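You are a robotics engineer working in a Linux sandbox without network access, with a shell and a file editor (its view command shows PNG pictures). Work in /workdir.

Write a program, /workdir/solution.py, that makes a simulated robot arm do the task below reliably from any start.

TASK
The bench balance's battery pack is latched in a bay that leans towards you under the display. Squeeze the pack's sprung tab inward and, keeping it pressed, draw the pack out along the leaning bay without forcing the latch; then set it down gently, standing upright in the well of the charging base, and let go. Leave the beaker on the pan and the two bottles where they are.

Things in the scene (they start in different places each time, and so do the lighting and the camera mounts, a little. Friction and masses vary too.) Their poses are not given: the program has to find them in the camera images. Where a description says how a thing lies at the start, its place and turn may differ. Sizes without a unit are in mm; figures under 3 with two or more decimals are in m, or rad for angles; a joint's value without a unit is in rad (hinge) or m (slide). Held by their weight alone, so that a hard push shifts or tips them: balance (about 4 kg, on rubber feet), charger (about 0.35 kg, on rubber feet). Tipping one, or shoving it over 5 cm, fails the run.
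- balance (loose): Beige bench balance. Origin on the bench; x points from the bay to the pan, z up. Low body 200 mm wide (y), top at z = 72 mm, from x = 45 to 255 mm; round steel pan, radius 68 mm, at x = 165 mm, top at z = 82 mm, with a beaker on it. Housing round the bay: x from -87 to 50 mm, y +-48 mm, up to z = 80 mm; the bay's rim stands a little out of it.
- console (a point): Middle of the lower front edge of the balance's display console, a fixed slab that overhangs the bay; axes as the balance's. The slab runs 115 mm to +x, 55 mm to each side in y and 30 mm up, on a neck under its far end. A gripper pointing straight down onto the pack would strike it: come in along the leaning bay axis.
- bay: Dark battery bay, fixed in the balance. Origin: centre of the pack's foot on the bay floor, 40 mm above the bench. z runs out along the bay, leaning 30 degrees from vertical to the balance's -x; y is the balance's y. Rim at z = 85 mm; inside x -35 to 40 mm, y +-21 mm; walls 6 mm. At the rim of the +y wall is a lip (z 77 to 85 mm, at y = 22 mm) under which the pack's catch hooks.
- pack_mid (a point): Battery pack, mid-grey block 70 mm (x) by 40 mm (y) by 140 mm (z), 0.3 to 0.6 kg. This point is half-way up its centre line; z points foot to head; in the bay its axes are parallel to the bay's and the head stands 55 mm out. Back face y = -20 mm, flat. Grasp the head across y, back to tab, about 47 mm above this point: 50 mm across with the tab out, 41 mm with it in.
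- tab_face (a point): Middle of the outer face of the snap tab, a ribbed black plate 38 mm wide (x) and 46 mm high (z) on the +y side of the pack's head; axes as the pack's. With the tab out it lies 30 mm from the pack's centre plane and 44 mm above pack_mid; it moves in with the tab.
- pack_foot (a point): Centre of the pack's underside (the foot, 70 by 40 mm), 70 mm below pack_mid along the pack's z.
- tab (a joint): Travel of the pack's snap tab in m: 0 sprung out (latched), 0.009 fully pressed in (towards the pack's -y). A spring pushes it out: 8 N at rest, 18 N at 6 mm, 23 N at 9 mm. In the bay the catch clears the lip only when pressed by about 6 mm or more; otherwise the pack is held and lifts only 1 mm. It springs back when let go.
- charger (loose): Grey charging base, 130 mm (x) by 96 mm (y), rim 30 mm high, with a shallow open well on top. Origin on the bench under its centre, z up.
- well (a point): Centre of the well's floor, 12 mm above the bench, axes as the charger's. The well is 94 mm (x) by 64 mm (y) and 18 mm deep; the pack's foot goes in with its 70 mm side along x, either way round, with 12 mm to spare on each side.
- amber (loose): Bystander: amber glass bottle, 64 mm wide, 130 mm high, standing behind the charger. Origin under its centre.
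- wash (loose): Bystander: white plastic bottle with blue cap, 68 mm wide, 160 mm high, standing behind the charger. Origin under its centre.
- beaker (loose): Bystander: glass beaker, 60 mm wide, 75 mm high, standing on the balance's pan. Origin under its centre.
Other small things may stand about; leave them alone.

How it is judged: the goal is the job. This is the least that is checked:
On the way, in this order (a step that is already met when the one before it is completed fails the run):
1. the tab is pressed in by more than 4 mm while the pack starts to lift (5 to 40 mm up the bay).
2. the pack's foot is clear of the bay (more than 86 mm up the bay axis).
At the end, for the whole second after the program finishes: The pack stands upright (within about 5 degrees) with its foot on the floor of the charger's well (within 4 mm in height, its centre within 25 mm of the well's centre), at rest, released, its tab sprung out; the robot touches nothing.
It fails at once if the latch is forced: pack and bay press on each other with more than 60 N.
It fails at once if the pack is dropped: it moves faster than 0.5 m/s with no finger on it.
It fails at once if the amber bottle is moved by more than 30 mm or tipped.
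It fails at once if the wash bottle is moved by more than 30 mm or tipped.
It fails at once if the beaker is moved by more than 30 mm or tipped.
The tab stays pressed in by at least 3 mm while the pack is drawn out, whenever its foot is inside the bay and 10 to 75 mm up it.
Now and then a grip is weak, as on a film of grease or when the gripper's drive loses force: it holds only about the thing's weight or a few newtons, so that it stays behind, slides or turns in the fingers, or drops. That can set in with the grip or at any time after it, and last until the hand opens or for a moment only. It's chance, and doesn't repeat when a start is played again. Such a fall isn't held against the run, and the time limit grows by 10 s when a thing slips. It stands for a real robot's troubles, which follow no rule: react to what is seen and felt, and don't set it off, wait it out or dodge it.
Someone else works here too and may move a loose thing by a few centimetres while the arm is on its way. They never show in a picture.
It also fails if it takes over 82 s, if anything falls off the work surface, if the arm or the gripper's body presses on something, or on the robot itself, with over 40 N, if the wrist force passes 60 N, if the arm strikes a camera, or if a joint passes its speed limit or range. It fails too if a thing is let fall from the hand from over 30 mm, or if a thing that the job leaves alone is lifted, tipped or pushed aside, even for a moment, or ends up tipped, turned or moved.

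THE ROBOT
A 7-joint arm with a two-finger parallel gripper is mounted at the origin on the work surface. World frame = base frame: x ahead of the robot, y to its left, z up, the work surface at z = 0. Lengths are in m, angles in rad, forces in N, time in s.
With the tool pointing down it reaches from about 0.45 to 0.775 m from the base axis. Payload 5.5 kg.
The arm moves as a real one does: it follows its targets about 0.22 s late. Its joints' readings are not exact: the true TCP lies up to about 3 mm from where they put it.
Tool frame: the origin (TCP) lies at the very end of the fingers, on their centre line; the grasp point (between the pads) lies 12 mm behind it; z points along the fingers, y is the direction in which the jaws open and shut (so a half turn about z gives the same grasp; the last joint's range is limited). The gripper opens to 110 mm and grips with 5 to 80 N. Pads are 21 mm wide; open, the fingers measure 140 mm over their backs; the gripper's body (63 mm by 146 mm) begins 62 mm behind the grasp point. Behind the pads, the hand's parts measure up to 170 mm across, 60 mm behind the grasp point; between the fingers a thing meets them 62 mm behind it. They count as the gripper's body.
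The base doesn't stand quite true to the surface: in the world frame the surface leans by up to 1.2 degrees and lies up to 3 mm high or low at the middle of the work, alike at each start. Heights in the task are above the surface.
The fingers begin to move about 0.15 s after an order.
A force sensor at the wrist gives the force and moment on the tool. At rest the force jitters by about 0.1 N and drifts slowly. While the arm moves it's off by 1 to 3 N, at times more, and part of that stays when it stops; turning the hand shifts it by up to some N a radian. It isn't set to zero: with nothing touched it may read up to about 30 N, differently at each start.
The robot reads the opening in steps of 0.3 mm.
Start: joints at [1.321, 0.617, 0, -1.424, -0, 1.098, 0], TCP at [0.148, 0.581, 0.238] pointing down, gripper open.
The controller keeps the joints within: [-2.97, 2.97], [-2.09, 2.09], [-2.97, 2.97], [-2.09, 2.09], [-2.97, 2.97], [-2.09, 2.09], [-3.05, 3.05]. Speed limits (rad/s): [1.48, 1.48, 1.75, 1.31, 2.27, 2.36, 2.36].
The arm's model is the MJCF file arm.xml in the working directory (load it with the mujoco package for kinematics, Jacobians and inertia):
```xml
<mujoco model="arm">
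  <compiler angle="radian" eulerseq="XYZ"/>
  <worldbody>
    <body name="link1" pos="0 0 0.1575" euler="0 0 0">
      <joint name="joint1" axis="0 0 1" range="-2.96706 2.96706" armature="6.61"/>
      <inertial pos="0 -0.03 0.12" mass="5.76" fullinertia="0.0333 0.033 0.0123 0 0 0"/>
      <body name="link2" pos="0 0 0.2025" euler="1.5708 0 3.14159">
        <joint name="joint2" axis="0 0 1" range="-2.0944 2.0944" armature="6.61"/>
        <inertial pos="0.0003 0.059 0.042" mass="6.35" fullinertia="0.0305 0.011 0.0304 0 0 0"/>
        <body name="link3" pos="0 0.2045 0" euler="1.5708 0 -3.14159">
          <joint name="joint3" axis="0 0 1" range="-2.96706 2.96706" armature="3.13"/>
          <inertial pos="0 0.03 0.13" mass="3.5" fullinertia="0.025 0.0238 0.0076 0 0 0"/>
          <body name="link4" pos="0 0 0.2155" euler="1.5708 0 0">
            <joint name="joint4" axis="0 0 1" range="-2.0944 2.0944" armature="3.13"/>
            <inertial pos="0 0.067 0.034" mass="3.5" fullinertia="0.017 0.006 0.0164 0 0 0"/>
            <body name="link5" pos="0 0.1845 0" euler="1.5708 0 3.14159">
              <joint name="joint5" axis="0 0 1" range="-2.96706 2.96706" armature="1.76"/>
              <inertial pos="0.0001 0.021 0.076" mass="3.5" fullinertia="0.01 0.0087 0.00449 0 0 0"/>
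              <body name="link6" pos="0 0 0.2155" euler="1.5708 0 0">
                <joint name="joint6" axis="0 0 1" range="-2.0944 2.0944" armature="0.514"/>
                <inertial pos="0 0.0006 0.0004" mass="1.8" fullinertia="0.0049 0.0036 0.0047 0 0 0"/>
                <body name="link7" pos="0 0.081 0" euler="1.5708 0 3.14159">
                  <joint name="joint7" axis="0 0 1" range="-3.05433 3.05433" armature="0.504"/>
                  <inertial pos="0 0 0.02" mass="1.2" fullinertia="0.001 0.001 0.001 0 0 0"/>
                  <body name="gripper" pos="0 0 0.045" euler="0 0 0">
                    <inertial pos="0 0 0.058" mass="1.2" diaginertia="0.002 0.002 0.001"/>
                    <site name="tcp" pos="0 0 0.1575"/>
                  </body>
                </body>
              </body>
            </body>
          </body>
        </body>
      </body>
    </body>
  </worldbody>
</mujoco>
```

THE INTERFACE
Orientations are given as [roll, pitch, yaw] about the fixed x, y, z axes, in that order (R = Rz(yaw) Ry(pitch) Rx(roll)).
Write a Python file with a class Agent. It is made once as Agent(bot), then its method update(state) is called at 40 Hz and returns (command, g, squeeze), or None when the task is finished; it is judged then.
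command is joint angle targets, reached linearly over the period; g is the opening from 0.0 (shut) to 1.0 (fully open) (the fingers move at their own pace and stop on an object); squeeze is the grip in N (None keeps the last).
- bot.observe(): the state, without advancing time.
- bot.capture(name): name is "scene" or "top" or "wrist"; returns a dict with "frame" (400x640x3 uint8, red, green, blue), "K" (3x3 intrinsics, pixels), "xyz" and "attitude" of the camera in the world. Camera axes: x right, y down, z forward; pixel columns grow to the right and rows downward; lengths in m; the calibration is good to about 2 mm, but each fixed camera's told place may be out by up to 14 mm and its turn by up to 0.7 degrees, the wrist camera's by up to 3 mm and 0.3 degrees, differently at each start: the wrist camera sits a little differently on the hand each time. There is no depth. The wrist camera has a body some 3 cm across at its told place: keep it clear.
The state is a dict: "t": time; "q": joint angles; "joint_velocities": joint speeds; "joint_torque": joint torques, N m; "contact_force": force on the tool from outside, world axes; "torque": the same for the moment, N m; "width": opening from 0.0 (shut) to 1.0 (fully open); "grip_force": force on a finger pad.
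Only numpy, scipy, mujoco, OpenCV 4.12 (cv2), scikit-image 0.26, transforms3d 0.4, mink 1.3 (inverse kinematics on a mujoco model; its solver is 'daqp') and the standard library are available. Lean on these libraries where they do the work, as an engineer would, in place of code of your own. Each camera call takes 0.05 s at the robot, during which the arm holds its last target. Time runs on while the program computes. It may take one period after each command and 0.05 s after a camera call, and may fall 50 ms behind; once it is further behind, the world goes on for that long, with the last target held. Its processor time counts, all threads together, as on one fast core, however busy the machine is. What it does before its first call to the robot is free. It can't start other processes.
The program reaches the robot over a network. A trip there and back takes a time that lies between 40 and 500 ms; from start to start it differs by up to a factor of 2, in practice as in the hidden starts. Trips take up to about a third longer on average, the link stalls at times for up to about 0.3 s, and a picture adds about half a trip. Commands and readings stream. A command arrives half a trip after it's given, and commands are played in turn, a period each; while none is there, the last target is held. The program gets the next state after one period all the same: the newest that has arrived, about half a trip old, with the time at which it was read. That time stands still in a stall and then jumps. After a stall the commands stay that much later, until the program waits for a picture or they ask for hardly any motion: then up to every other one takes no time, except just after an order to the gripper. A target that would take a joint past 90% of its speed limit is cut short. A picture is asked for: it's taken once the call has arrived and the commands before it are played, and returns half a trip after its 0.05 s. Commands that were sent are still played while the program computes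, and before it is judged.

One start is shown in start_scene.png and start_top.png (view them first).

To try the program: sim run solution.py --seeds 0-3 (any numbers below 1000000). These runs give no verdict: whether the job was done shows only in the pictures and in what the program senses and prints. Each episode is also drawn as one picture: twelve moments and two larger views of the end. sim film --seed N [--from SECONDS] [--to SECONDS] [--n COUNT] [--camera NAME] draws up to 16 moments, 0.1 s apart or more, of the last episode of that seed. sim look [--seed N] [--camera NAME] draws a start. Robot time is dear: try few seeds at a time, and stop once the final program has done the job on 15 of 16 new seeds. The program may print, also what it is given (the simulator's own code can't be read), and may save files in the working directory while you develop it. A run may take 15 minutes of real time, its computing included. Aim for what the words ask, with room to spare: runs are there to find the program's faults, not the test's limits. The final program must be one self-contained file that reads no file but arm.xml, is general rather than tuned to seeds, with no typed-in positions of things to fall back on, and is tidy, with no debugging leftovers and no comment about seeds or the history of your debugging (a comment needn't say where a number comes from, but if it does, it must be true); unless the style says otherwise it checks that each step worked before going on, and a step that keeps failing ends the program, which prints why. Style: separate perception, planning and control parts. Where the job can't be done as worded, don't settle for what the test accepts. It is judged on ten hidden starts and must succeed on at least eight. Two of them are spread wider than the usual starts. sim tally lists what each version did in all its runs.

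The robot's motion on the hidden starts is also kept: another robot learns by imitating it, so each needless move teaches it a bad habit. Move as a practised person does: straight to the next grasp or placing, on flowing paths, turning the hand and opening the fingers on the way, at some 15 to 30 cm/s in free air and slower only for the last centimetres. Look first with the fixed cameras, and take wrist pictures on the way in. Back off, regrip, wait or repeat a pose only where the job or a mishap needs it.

View /workdir/start_scene.png

View /workdir/start_top.png

```bash
cd /workdir; ls -la; cat arm.xml | head -5; sim --help; nproc; python -V
```

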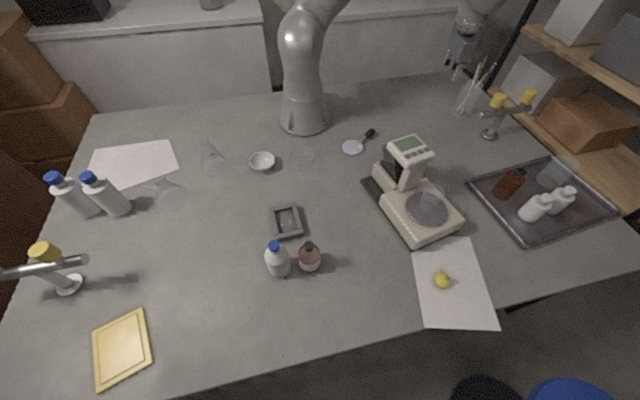

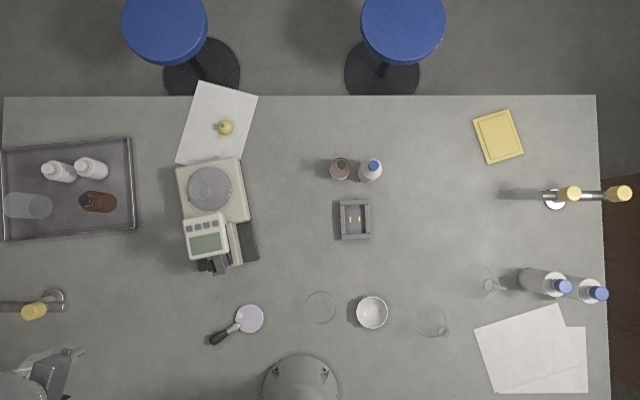

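```text
total 672
drwxr-xr-x  3 agent agent   4096 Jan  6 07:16 .
drwxr-xr-x 23 root  root    4096 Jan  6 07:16 ..
-rw-r--r--  1 agent agent   2241 Jan  1  1970 arm.xml
drwxr-xr-x  2 agent agent   4096 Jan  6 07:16 pics
-rw-r--r--  1 agent agent 363755 Jan  1  1970 start_scene.png
-rw-r--r--  1 agent agent 304153 Jan  1  1970 start_top.png
<mujoco model="arm">
  <compiler angle="radian" eulerseq="XYZ"/>
  <worldbody>
    <body name="link1" pos="0 0 0.1575" euler="0 0 0">
      <joint name="joint1" axis="0 0 1" range="-2.96706 2.96706" armature="6.61"/>
usage: sim [-h] {run,look,film,tally} ...

positional arguments:
  {run,look,film,tally}

options:
  -h, --help            show this help message and exit
4
Python 3.13.15
```

```bash
cd /workdir; for c in run look film tally; do sim $c --help; done; ls pics; sim look --seed 1 --camera wrist; sim look --seed 1; ls pics; python -c "import matplotlib, PIL" ; pip list 2>/dev/null
```

```text
usage: sim run [-h] [--seeds SEEDS] [--film] program

positional arguments:
  program

options:
  -h, --help     show this help message and exit
  --seeds SEEDS
  --film
usage: sim look [-h] [--seed SEED] [--camera CAMERA]

options:
  -h, --help       show this help message and exit
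  --seed SEED
  --camera CAMERA
usage: sim film [-h] [--seed SEED] [--from START] [--to STOP] [--n N]
                [--camera CAMERA]

options:
  -h, --help       show this help message and exit
  --seed SEED
  --from START
  --to STOP
  --n N
  --camera CAMERA
usage: sim tally [-h] [program]

positional arguments:
  program

options:
  -h, --help  show this help message and exit
picture: /workdir/pics/look_1.png
picture: /workdir/pics/look_2.png
look_1.png
look_2.png
Traceback (most recent call last):
  File "<string>", line 1, in <module>
    import matplotlib, PIL
ModuleNotFoundError: No module named 'matplotlib'
```

View /workdir/pics/look_1.png

View /workdir/pics/look_2.png

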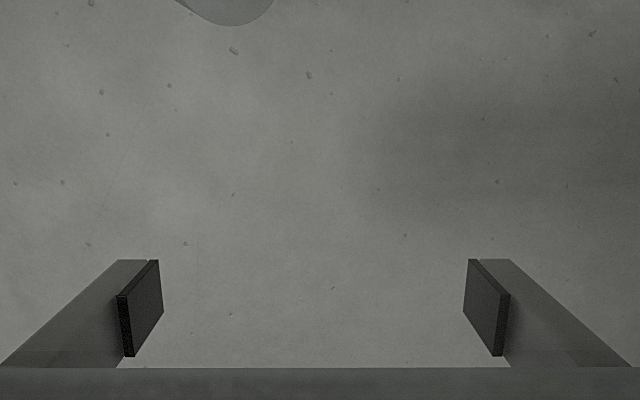

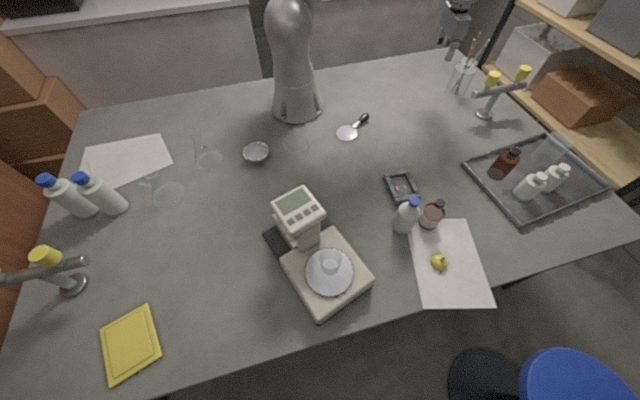

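```bash
cd /workdir; mkdir -p data dev; cat > dev/grab.py <<'E'
import pickle, time, numpy as np, os
class Agent:
    def __init__(s, bot):
        s.bot=bot
    def update(s, st):
        d={'state':st}
        for n in ('top','scene','wrist'):
            d[n]=s.bot.capture(n); print(n, s.bot.observe()['t'], np.round(d[n]['xyz'],3), np.round(d[n]['attitude'],3), d[n]['K'][0], list(d[n]))
        print(st)
        k=len(os.listdir('/workdir/data'))
        pickle.dump(d,open('/workdir/data/g_%d.pkl'%(abs(hash(round(float(d['top']['xyz'][0]),6)))%100000),'wb'))
        print('file',abs(hash(round(float(d['top']['xyz'][0]),6)))%100000)
        return None
E
time sim run dev/grab.py --seeds 0-11; ls data
```

```text
seed 0: ran (2.03 s)
  peaks (forces smoothed over 0.04 s; joint_speed as a share of its limit): {'wrist_N': 0.03, 'joint_speed': 0.0}
  printed:
    top 0.175 [ 0.507 -0.043  1.294] [-3.072 -0.005 -1.565] [395.04894956   0.         317.58914041] ['frame', 'K', 'xyz', 'attitude']
    scene 0.4167 [ 1.055 -0.196  0.818] [-2.508 -0.004  1.291] [266.14849948   0.         319.87279487] ['frame', 'K', 'xyz', 'attitude']
    wrist 0.65 [0.164 0.648 0.374] [ 2.87  -0.    -0.248] [416.62417016   0.         312.5316909 ] ['frame', 'K', 'xyz', 'attitude']
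    {'t': 0.0, 'q': array([ 1.32099871e+00,  6.17299480e-01,  2.27849251e-06, -1.42439909e+00,
            4.76265582e-08,  1.09829567e+00,  2.21589201e-06]), 'joint_velocities': array([-0.00167308, -0.00079401, -0.00142029, -0.00052349,  0.00090095,
            0.00236172,  0.00052595]), 'joint_torque': array([ 3.11160094e-01, -6.01446405e+01, -3.12857342e-01,  2.48358331e+01,
           -6.14143871e-01, -2.61714048e-02,  1.45772254e-02]), 'contact_force': array([ 2.51146051,  4.52087869, -7.55294211]), 'torque': array([ 0.18897623, -0.02473343,  0.04672152]), 'grip_force': 0.0, 'width': 0.9988235294117647}
    file 91872
seed 1: ran (1.82 s)
  peaks (forces smoothed over 0.04 s; joint_speed as a share of its limit): {'wrist_N': 0.03, 'joint_speed': 0.0}
  printed:
    top 0.1333 [ 0.496 -0.02   1.27 ] [-3.069 -0.026 -1.556] [395.04894956   0.         317.58914041] ['frame', 'K', 'xyz', 'attitude']
    scene 0.3083 [ 1.043 -0.173  0.81 ] [-2.563  0.012  1.295] [266.14849948   0.         319.87279487] ['frame', 'K', 'xyz', 'attitude']
    wrist 0.475 [0.164 0.648 0.374] [ 2.87  -0.    -0.248] [416.62417016   0.         312.5316909 ] ['frame', 'K', 'xyz', 'attitude']
    {'t': 0.0, 'q': array([ 1.32100018e+00,  6.17300828e-01,  2.27174018e-07, -1.42440056e+00,
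            4.63141326e-07,  1.09829956e+00, -6.91474406e-07]), 'joint_velocities': array([-0.00140946, -0.00012453,  0.00201906,  0.00103603,  0.00112723,
            0.00099336,  0.00104242]), 'joint_torque': array([ 3.13294082e-01, -6.01287616e+01, -3.05223777e-01,  2.48547352e+01,
           -5.99999151e-01, -2.00727958e-02,  1.43286046e-02]), 'contact_force': array([ 0.58865255, -4.52816521, -1.95351767]), 'torque': array([ 0.00697807, -0.02563382,  0.0492937 ]), 'grip_force': 0.0, 'width': 0.9988235294117647}
    file 28480
seed 2: ran (1.89 s)
  peaks (forces smoothed over 0.04 s; joint_speed as a share of its limit): {'wrist_N': 0.03, 'joint_speed': 0.0}
  printed:
    top 0.2167 [ 0.501 -0.052  1.28 ] [-3.073  0.026 -1.57 ] [395.04894956   0.         317.58914041] ['frame', 'K', 'xyz', 'attitude']
    scene 0.3917 [ 1.025 -0.163  0.804] [-2.532 -0.012  1.293] [266.14849948   0.         319.87279487] ['frame', 'K', 'xyz', 'attitude']
    wrist 0.5583 [0.164 0.648 0.374] [ 2.87  -0.    -0.248] [416.62417016   0.         312.5316909 ] ['frame', 'K', 'xyz', 'attitude']
    {'t': 0.0, 'q': array([ 1.32100216e+00,  6.17300878e-01,  1.17320556e-06, -1.42439923e+00,
           -1.13717642e-06,  1.09830074e+00,  2.88800901e-07]), 'joint_velocities': array([ 1.25339161e-03,  5.94728323e-04,  1.15301243e-03, -1.83772393e-03,
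            9.04694488e-04,  7.35338319e-05,  4.85169096e-04]), 'joint_torque': array([ 3.10873633e-01, -6.01433366e+01, -3.28956044e-01,  2.48356599e+01,
           -6.09793678e-01, -2.50937266e-02, -2.59831219e-03]), 'contact_force': array([-0.19051249, -1.54604812, -6.53982084]), 'torque': array([-0.0213365 , -0.0921272 ,  0.02141425]), 'grip_force': 0.0, 'width': 0.9988235294117647}
    file 71264
seed 3: ran (2.05 s)
  peaks (forces smoothed over 0.04 s; joint_speed as a share of its limit): {'wrist_N': 0.03, 'joint_speed': 0.0}
  printed:
    top 0.1833 [ 0.529 -0.055  1.312] [-3.112 -0.005 -1.556] [395.04894956   0.         317.58914041] ['frame', 'K', 'xyz', 'attitude']
    scene 0.4083 [ 1.045 -0.162  0.805] [-2.526  0.01   1.329] [266.14849948   0.         319.87279487] ['frame', 'K', 'xyz', 'attitude']
    wrist 0.675 [0.164 0.648 0.374] [ 2.87  -0.    -0.248] [416.62417016   0.         312.5316909 ] ['frame', 'K', 'xyz', 'attitude']
    {'t': 0.0, 'q': array([ 1.32100074e+00,  6.17300613e-01, -2.95933303e-07, -1.42439940e+00,
            2.44283379e-06,  1.09829879e+00,  7.52621532e-07]), 'joint_velocities': array([ 3.12402040e-04,  9.50514527e-04, -2.83071777e-04, -1.41799637e-03,
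            3.13172768e-05, -1.47186490e-03,  2.50081891e-04]), 'joint_torque': array([ 3.26994852e-01, -6.01365558e+01, -3.20665847e-01,  2.48211585e+01,
           -6.10206500e-01, -1.58772163e-02,  1.76425983e-02]), 'contact_force': array([2.20024323, 0.13979392, 0.49580351]), 'torque': array([-0.00349761, -0.02860016,  0.01209922]), 'grip_force': 0.0, 'width': 0.9988235294117647}
    file 72736
seed 4: ran (1.82 s)
  peaks (forces smoothed over 0.04 s; joint_speed as a share of its limit): {'wrist_N': 0.03, 'joint_speed': 0.0}
  printed:
    top 0.1417 [ 0.514 -0.05   1.29 ] [-3.073e+00 -3.000e-03 -1.603e+00] [395.04894956   0.         317.58914041] ['frame', 'K', 'xyz', 'attitude']
    scene 0.325 [ 1.067 -0.174  0.806] [-2.46  -0.004  1.349] [266.14849948   0.         319.87279487] ['frame', 'K', 'xyz', 'attitude']
    wrist 0.4833 [0.164 0.648 0.374] [ 2.87  -0.    -0.248] [416.62417016   0.         312.5316909 ] ['frame', 'K', 'xyz', 'attitude']
    {'t': 0.0, 'q': array([ 1.32100053e+00,  6.17300889e-01,  7.57844902e-07, -1.42439822e+00,
            7.69973072e-07,  1.09829869e+00, -2.43934226e-06]), 'joint_velocities': array([-3.91579853e-04, -8.47950887e-04, -7.54925268e-04, -9.83354765e-05,
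            7.22711380e-04, -7.36111893e-04,  2.45407852e-04]), 'joint_torque': array([ 3.16572051e-01, -6.01561875e+01, -3.26468511e-01,  2.48385720e+01,
           -6.17430007e-01, -4.18948187e-03, -6.44497299e-03]), 'contact_force': array([-5.64447992, -0.60730907, -1.62964723]), 'torque': array([-0.02965774,  0.15988898,  0.07098013]), 'grip_force': 0.0, 'width': 0.9988235294117647}
    file 69088
seed 5: ran (2.09 s)
  peaks (forces smoothed over 0.04 s; joint_speed as a share of its limit): {'wrist_N': 0.03, 'joint_speed': 0.0}
  printed:
    top 0.1167 [ 0.504 -0.043  1.3  ] [-3.08  -0.012 -1.583] [395.04894956   0.         317.58914041] ['frame', 'K', 'xyz', 'attitude']
    scene 0.5083 [ 1.071 -0.17   0.811] [-2.508  0.011  1.328] [266.14849948   0.         319.87279487] ['frame', 'K', 'xyz', 'attitude']
    wrist 0.7333 [0.164 0.648 0.374] [ 2.87  -0.    -0.248] [416.62417016   0.         312.5316909 ] ['frame', 'K', 'xyz', 'attitude']
    {'t': 0.0, 'q': array([ 1.32100085e+00,  6.17299330e-01,  3.75375816e-07, -1.42440164e+00,
            1.04939635e-06,  1.09829684e+00, -2.88484892e-06]), 'joint_velocities': array([-0.00075457, -0.0016454 ,  0.00062087, -0.00055159,  0.00082593,
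           -0.00264863, -0.00079978]), 'joint_torque': array([ 3.23195099e-01, -6.01600442e+01, -3.11915251e-01,  2.48138495e+01,
           -6.20295392e-01, -2.90372249e-02,  2.10571632e-02]), 'contact_force': array([ 0.90716978, -5.27111918, -1.07671427]), 'torque': array([-0.33997978, -0.01339632, -0.21081271]), 'grip_force': 0.0, 'width': 0.9988235294117647}
    file 58656
seed 6: ran (1.95 s)
  peaks (forces smoothed over 0.04 s; joint_speed as a share of its limit): {'wrist_N': 0.03, 'joint_speed': 0.0}
  printed:
    top 0.1583 [ 0.492 -0.036  1.273] [-3.052 -0.023 -1.549] [395.04894956   0.         317.58914041] ['frame', 'K', 'xyz', 'attitude']
    scene 0.3917 [ 1.059 -0.161  0.821] [-2.517 -0.007  1.35 ] [266.14849948   0.         319.87279487] ['frame', 'K', 'xyz', 'attitude']
    wrist 0.6 [0.164 0.648 0.374] [ 2.87  -0.    -0.248] [416.62417016   0.         312.5316909 ] ['frame', 'K', 'xyz', 'attitude']
    {'t': 0.0, 'q': array([ 1.32099858e+00,  6.17299088e-01,  3.22247310e-07, -1.42440003e+00,
           -1.62600609e-06,  1.09830049e+00, -3.39866233e-07]), 'joint_velocities': array([ 2.48474840e-04, -9.89074705e-04, -5.02585743e-04,  3.50064315e-05,
            3.98227349e-04, -8.46249525e-04,  4.16127159e-04]), 'joint_torque': array([ 3.30038126e-01, -6.01295844e+01, -3.12179684e-01,  2.48386817e+01,
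           -6.27311872e-01, -1.69544156e-02,  3.24226836e-03]), 'contact_force': array([-2.23348232,  6.113325  ,  0.65521334]), 'torque': array([ 0.20091035,  0.08074888, -0.06725725]), 'grip_force': 0.0, 'width': 0.9988235294117647}
    file 23200
seed 7: ran (1.75 s)
  peaks (forces smoothed over 0.04 s; joint_speed as a share of its limit): {'wrist_N': 0.03, 'joint_speed': 0.0}
  printed:
    top 0.1167 [ 0.479 -0.045  1.28 ] [-3.049  0.007 -1.537] [395.04894956   0.         317.58914041] ['frame', 'K', 'xyz', 'attitude']
    scene 0.2583 [ 1.028 -0.183  0.787] [-2.529  0.02   1.253] [266.14849948   0.         319.87279487] ['frame', 'K', 'xyz', 'attitude']
    wrist 0.4167 [0.164 0.648 0.374] [ 2.87  -0.    -0.248] [416.62417016   0.         312.5316909 ] ['frame', 'K', 'xyz', 'attitude']
    {'t': 0.0, 'q': array([ 1.32099912e+00,  6.17300940e-01,  8.84040051e-09, -1.42440221e+00,
            7.81830588e-07,  1.09829731e+00, -4.17183105e-07]), 'joint_velocities': array([ 0.00021124,  0.00011082,  0.00155205, -0.00155664,  0.00069562,
            0.00033026, -0.00042967]), 'joint_torque': array([ 3.43742015e-01, -6.01543471e+01, -3.38588740e-01,  2.48533759e+01,
           -6.18597513e-01, -4.32428374e-02,  1.57442908e-02]), 'contact_force': array([ 1.30396391, -4.27526278,  0.4369905 ]), 'torque': array([-0.10710462, -0.03020065, -0.00290807]), 'grip_force': 0.0, 'width': 0.9988235294117647}
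    file 35840
seed 8: ran (1.86 s)
  peaks (forces smoothed over 0.04 s; joint_speed as a share of its limit): {'wrist_N': 0.03, 'joint_speed': 0.0}
  printed:
    top 0.15 [ 0.5   -0.032  1.311] [-3.072 -0.017 -1.552] [395.04894956   0.         317.58914041] ['frame', 'K', 'xyz', 'attitude']
    scene 0.3583 [ 1.059 -0.152  0.806] [-2.521  0.009  1.373] [266.14849948   0.         319.87279487] ['frame', 'K', 'xyz', 'attitude']
    wrist 0.5167 [0.164 0.648 0.374] [ 2.87  -0.    -0.248] [416.62417016   0.         312.5316909 ] ['frame', 'K', 'xyz', 'attitude']
    {'t': 0.0, 'q': array([ 1.32100028e+00,  6.17299928e-01, -2.29954422e-06, -1.42439840e+00,
            1.78977841e-06,  1.09830095e+00,  1.00180400e-06]), 'joint_velocities': array([ 2.01619632e-04, -2.58351291e-05,  1.05931635e-04, -8.74575769e-05,
            5.38772901e-04, -1.68542676e-03, -1.29809245e-03]), 'joint_torque': array([ 3.43305543e-01, -6.01579672e+01, -3.23655935e-01,  2.48193813e+01,
           -6.06720858e-01, -2.36337758e-02,  8.09564758e-04]), 'contact_force': array([-0.1662783 ,  0.0278216 ,  3.94144347]), 'torque': array([ 0.04346389, -0.04896911, -0.00186623]), 'grip_force': 0.0, 'width': 0.9988235294117647}
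    file 2144
seed 9: ran (1.82 s)
  peaks (forces smoothed over 0.04 s; joint_speed as a share of its limit): {'wrist_N': 0.03, 'joint_speed': 0.0}
  printed:
    top 0.1333 [ 0.52  -0.044  1.291] [-3.067  0.009 -1.557] [395.04894956   0.         317.58914041] ['frame', 'K', 'xyz', 'attitude']
    scene 0.3167 [ 1.021 -0.172  0.817] [-2.522 -0.012  1.27 ] [266.14849948   0.         319.87279487] ['frame', 'K', 'xyz', 'attitude']
    wrist 0.4833 [0.164 0.648 0.374] [ 2.87  -0.    -0.248] [416.62417016   0.         312.5316909 ] ['frame', 'K', 'xyz', 'attitude']
    {'t': 0.0, 'q': array([ 1.32100205e+00,  6.17298753e-01,  2.66294629e-06, -1.42439661e+00,
           -1.55257259e-06,  1.09829976e+00,  2.12655943e-07]), 'joint_velocities': array([-4.09650739e-04, -1.62472176e-04,  3.75563118e-04, -1.37791353e-03,
            3.50668700e-05, -1.66144776e-04,  5.24020408e-04]), 'joint_torque': array([ 3.03670081e-01, -6.01574558e+01, -2.99765089e-01,  2.48395312e+01,
           -6.21401402e-01, -3.55526934e-02, -8.14957905e-03]), 'contact_force': array([-2.33199714, -1.54416636, -3.16855841]), 'torque': array([-0.02157833,  0.03894248, -0.00036304]), 'grip_force': 0.0, 'width': 0.9988235294117647}
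    file 96096
seed 10: ran (1.79 s)
  peaks (forces smoothed over 0.04 s; joint_speed as a share of its limit): {'wrist_N': 0.03, 'joint_speed': 0.0}
  printed:
    top 0.1333 [ 0.497 -0.055  1.292] [-3.069  0.032 -1.602] [395.04894956   0.         317.58914041] ['frame', 'K', 'xyz', 'attitude']
    scene 0.275 [ 1.066 -0.176  0.793] [-2.514 -0.019  1.336] [266.14849948   0.         319.87279487] ['frame', 'K', 'xyz', 'attitude']
    wrist 0.4417 [0.164 0.648 0.374] [ 2.87  -0.    -0.248] [416.62417016   0.         312.5316909 ] ['frame', 'K', 'xyz', 'attitude']
    {'t': 0.0, 'q': array([ 1.32100016e+00,  6.17302358e-01,  3.55569472e-07, -1.42439833e+00,
            1.19115653e-06,  1.09829757e+00, -1.35268433e-06]), 'joint_velocities': array([ 1.22612410e-03, -6.52429535e-04,  5.16420768e-04, -4.37510302e-04,
            6.58010870e-05, -1.16526843e-03, -5.32371729e-04]), 'joint_torque': array([ 3.29444086e-01, -6.01248694e+01, -3.18025228e-01,  2.48203910e+01,
           -6.02506421e-01, -1.86057489e-02, -8.16575616e-03]), 'contact_force': array([1.66813414, 7.96354906, 4.64020074]), 'torque': array([-0.01901577,  0.12291724, -0.206398  ]), 'grip_force': 0.0, 'width': 0.9988235294117647}
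    file 17216
seed 11: ran (2.15 s)
  peaks (forces smoothed over 0.04 s; joint_speed as a share of its limit): {'wrist_N': 0.03, 'joint_speed': 0.0}
  printed:
    top 0.2 [ 0.507 -0.042  1.307] [-3.105  0.009 -1.571] [395.04894956   0.         317.58914041] ['frame', 'K', 'xyz', 'attitude']
    scene 0.5333 [ 1.036 -0.179  0.819] [-2.547  0.014  1.258] [266.14849948   0.         319.87279487] ['frame', 'K', 'xyz', 'attitude']
    wrist 0.7833 [0.164 0.648 0.374] [ 2.87  -0.    -0.248] [416.62417016   0.         312.5316909 ] ['frame', 'K', 'xyz', 'attitude']
    {'t': 0.0, 'q': array([ 1.32100196e+00,  6.17300329e-01, -1.71501579e-06, -1.42440312e+00,
            1.22756785e-06,  1.09830079e+00, -2.98848382e-07]), 'joint_velocities': array([-1.47899456e-03, -1.55853681e-03, -1.95519646e-04, -9.28602471e-04,
           -3.30812137e-05, -1.21983239e-03, -1.16563318e-03]), 'joint_torque': array([ 3.41832832e-01, -6.01376084e+01, -3.48987576e-01,  2.48461284e+01,
           -6.31338128e-01, -4.39555480e-02,  7.56897600e-03]), 'contact_force': array([-3.59901106,  2.37902158, -2.85881836]), 'torque': array([ 0.02293487, -0.01829606, -0.04221129]), 'grip_force': 0.0, 'width': 0.9988235294117647}
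    file 23712
12 run
g_17216.pkl
g_2144.pkl
g_23200.pkl
g_23712.pkl
g_28480.pkl
g_35840.pkl
g_58656.pkl
g_69088.pkl
g_71264.pkl
g_72736.pkl
g_91872.pkl
g_96096.pkl

real	0m14.942s
user	0m0.023s
sys	0m0.008s
```

```bash
cd /workdir/data; i=0; for k in 91872 28480 71264 72736 69088 58656 23200 35840 2144 96096 17216 23712; do mv g_$k.pkl s$i.pkl; i=$((i+1)); done; cd ..; cat > dev/mont.py <<'E'
import pickle,cv2,numpy as np
for cam,box in(('top',(130,90,530,330)),('scene',(150,110,550,350))):
    ims=[]
    for i in range(12):
        d=pickle.load(open(f'data/s{i}.pkl','rb'))
        im=d[cam]['frame'][box[1]:box[3],box[0]:box[2],::-1]
        ims.append(cv2.resize(im,None,fx=1.5,fy=1.5,interpolation=cv2.INTER_CUBIC))
    cv2.imwrite(f'pics/m_{cam}.png',np.vstack([np.hstack(ims[k:k+3]) for k in range(0,12,3)]))
E
python dev/mont.py
```

View /workdir/pics/m_top.png

View /workdir/pics/m_scene.png

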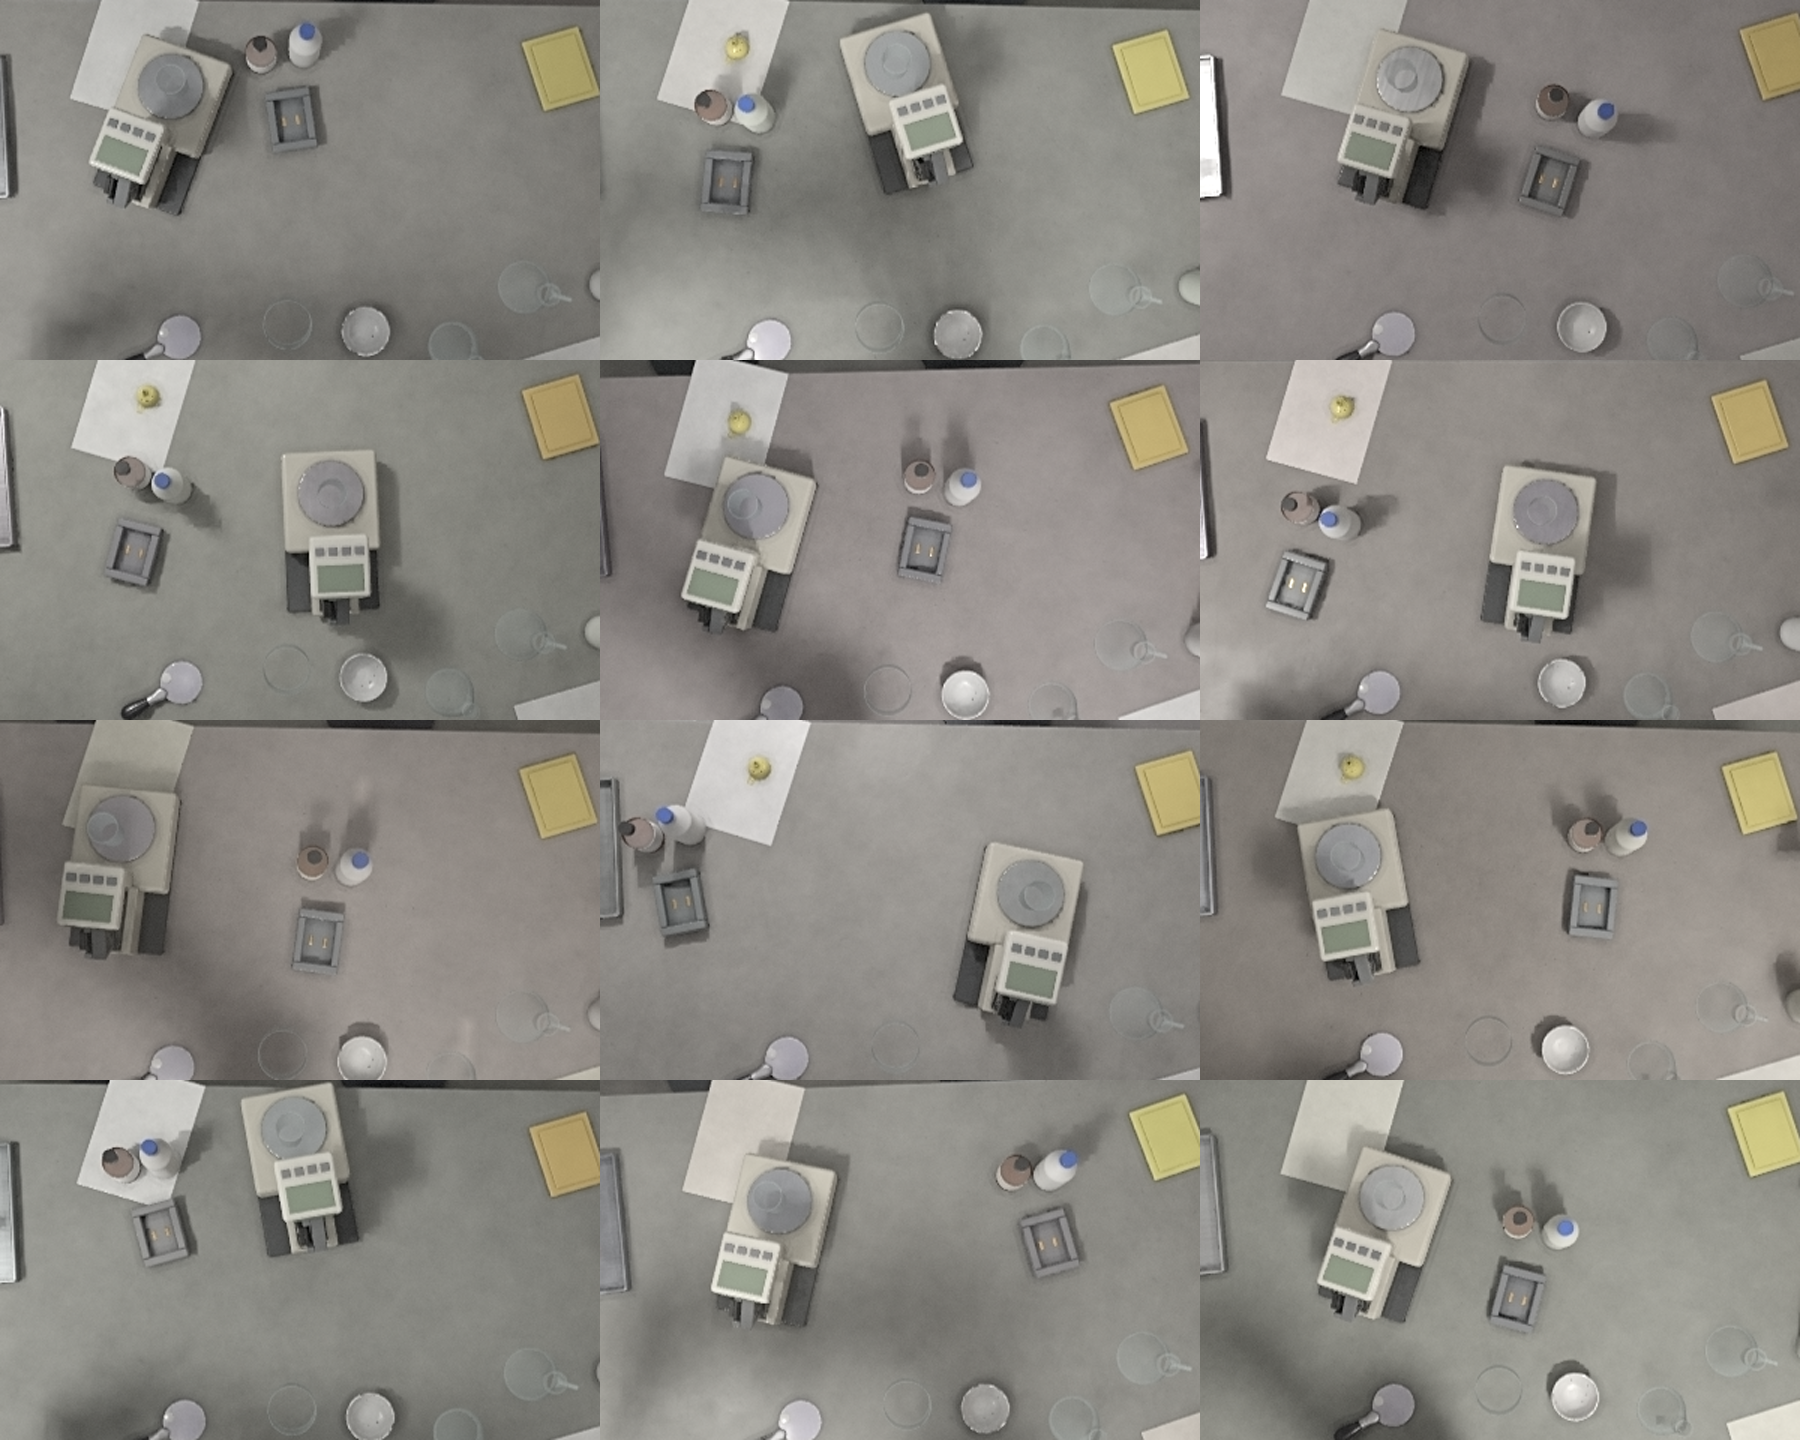

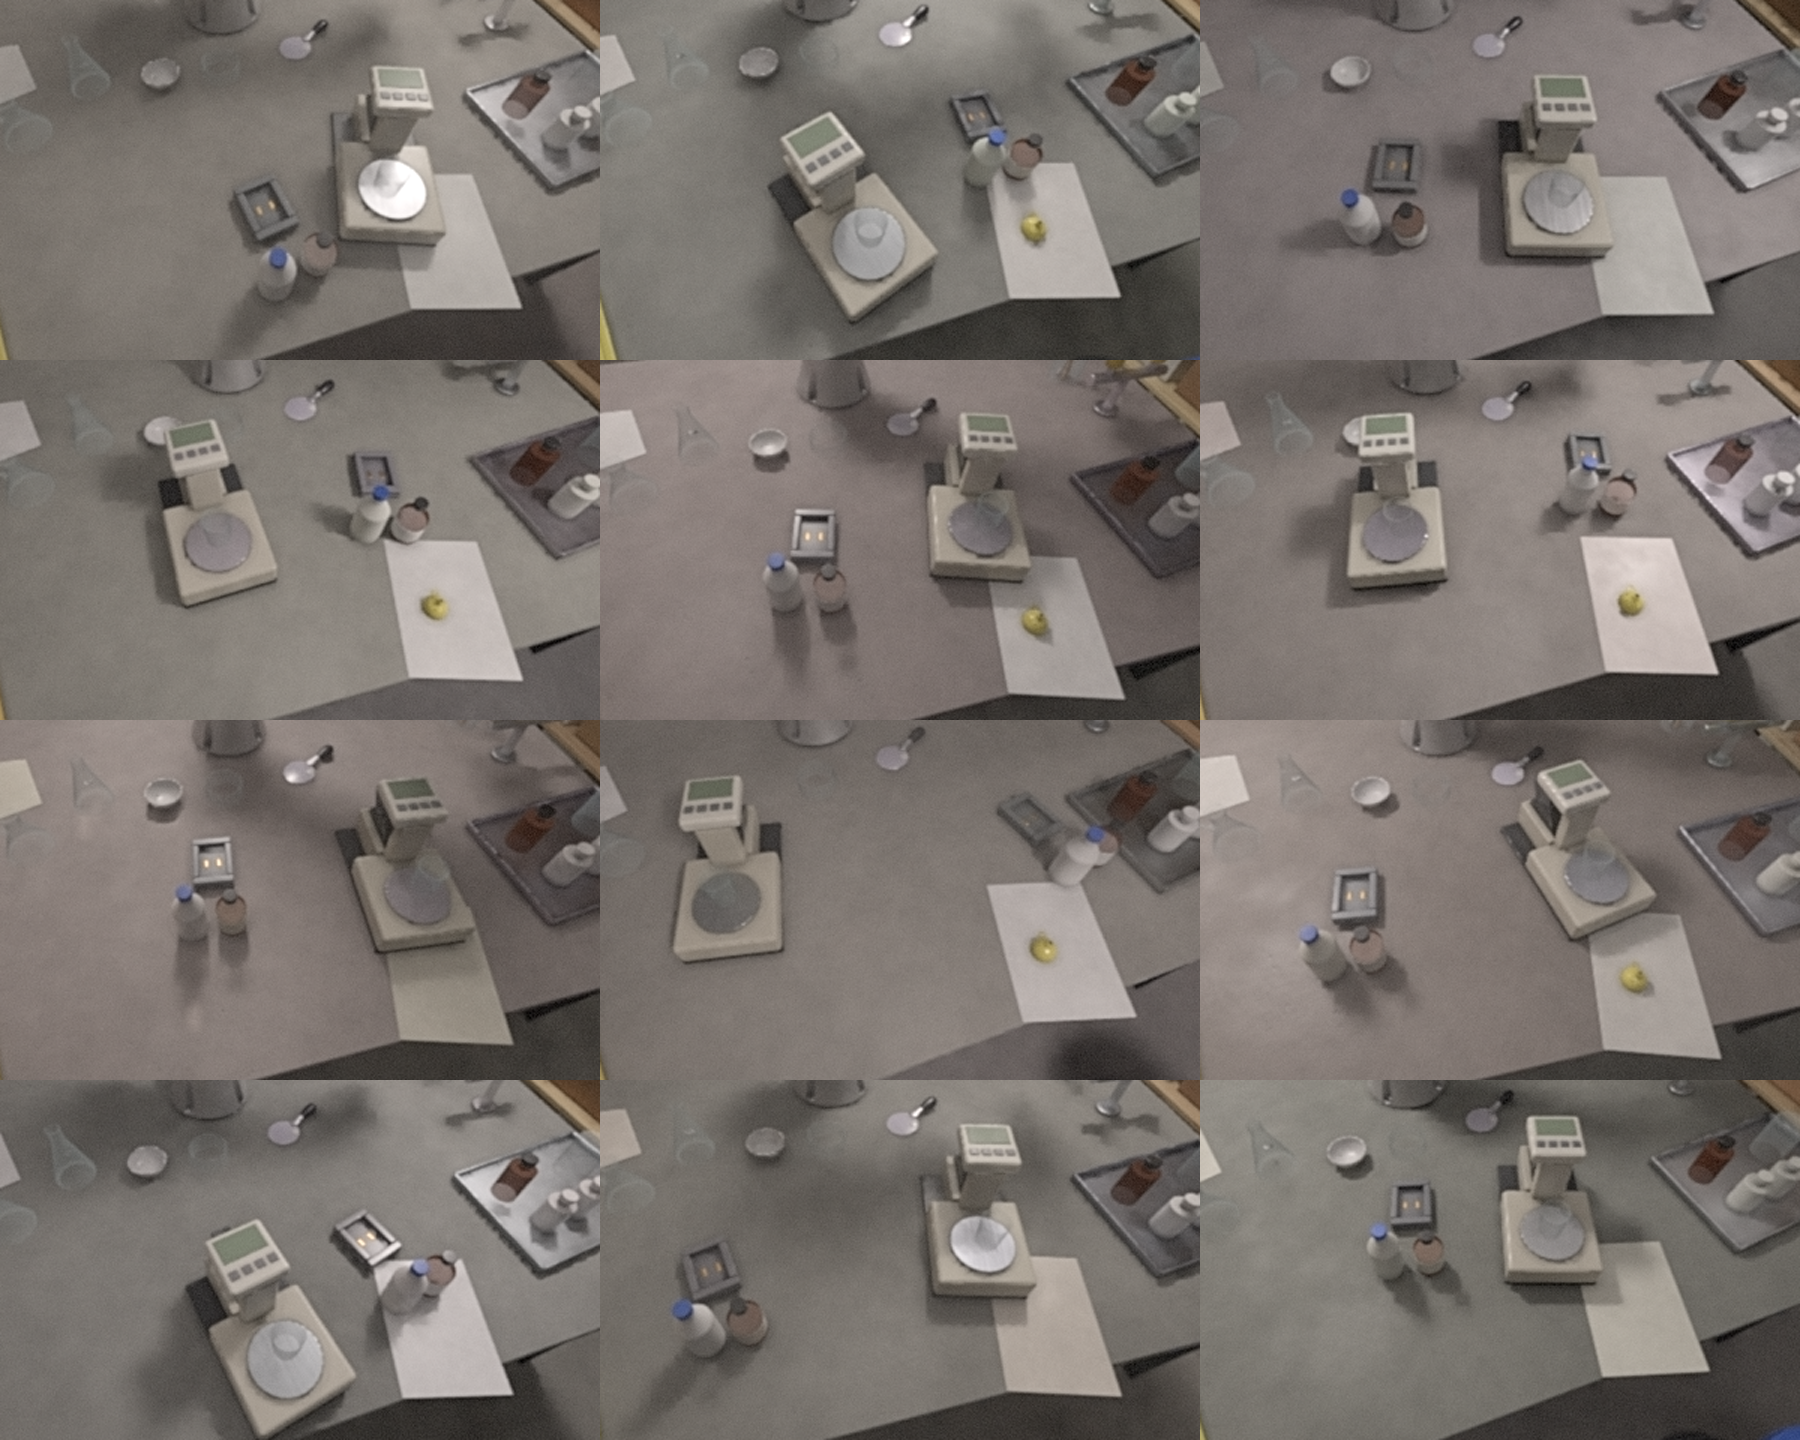

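```bash
cd /workdir; cat > dev/z.py <<'E'
import pickle,cv2,numpy as np
ims=[]
for i,c in((3,(350,205)),(0,(235,170)),(6,(210,190))):
    d=pickle.load(open(f'data/s{i}.pkl','rb'))
    im=d['top']['frame'][c[1]-70:c[1]+70,c[0]-50:c[0]+50,::-1]
    ims.append(cv2.resize(im,None,fx=6,fy=6,interpolation=cv2.INTER_CUBIC))
cv2.imwrite('pics/z.png',np.hstack(ims))
print(d['top']['K'],d['wrist']['K'],d['scene']['K'])
import mujoco
from scipy.spatial.transform import Rotation as R
m=mujoco.MjModel.from_xml_path('arm.xml');da=mujoco.MjData(m)
for i in range(4):
  d=pickle.load(open(f'data/s{i}.pkl','rb'))
  da.qpos[:]=d['state']['q'];mujoco.mj_forward(m,da)
  Rt=da.site_xmat[0].reshape(3,3);p=da.site_xpos[0]
  print(Rt.T@(d['wrist']['xyz']-p), np.round(Rt.T@R.from_euler('xyz',d['wrist']['attitude']).as_matrix(),4))
print(Rt,p)
E
python dev/z.py
```

View /workdir/pics/z.png

```text
[[395.04894956   0.         317.58914041]
 [  0.         395.04894956 204.20647405]
 [  0.           0.           1.        ]] [[416.62417016   0.         312.5316909 ]
 [  0.         416.62417016 201.54570093]
 [  0.           0.           1.        ]] [[266.14849948   0.         319.87279487]
 [  0.         266.14849948 196.35159647]
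 [  0.           0.           1.        ]]
[-0.06806785  0.00152475 -0.13654563] [[-1.600e-03  9.630e-01  2.693e-01]
 [-1.000e+00 -1.400e-03 -9.000e-04]
 [-5.000e-04 -2.693e-01  9.630e-01]]
[-0.06806911  0.00152758 -0.13654556] [[-1.600e-03  9.630e-01  2.693e-01]
 [-1.000e+00 -1.400e-03 -9.000e-04]
 [-5.000e-04 -2.693e-01  9.630e-01]]
[-0.06806949  0.00152708 -0.1365441 ] [[-1.600e-03  9.630e-01  2.693e-01]
 [-1.000e+00 -1.400e-03 -9.000e-04]
 [-5.000e-04 -2.693e-01  9.630e-01]]
[-0.06806948  0.00152546 -0.13654544] [[-1.600e-03  9.630e-01  2.693e-01]
 [-1.000e+00 -1.400e-03 -9.000e-04]
 [-5.000e-04 -2.693e-01  9.630e-01]]
[[-2.47207983e-01 -9.68962363e-01  3.89498085e-04]
 [-9.68961135e-01  2.47208290e-01  1.54280035e-03]
 [-1.59120262e-03  3.98405620e-06 -9.99998734e-01]] [0.14832989 0.5814022  0.2375083 ]
```

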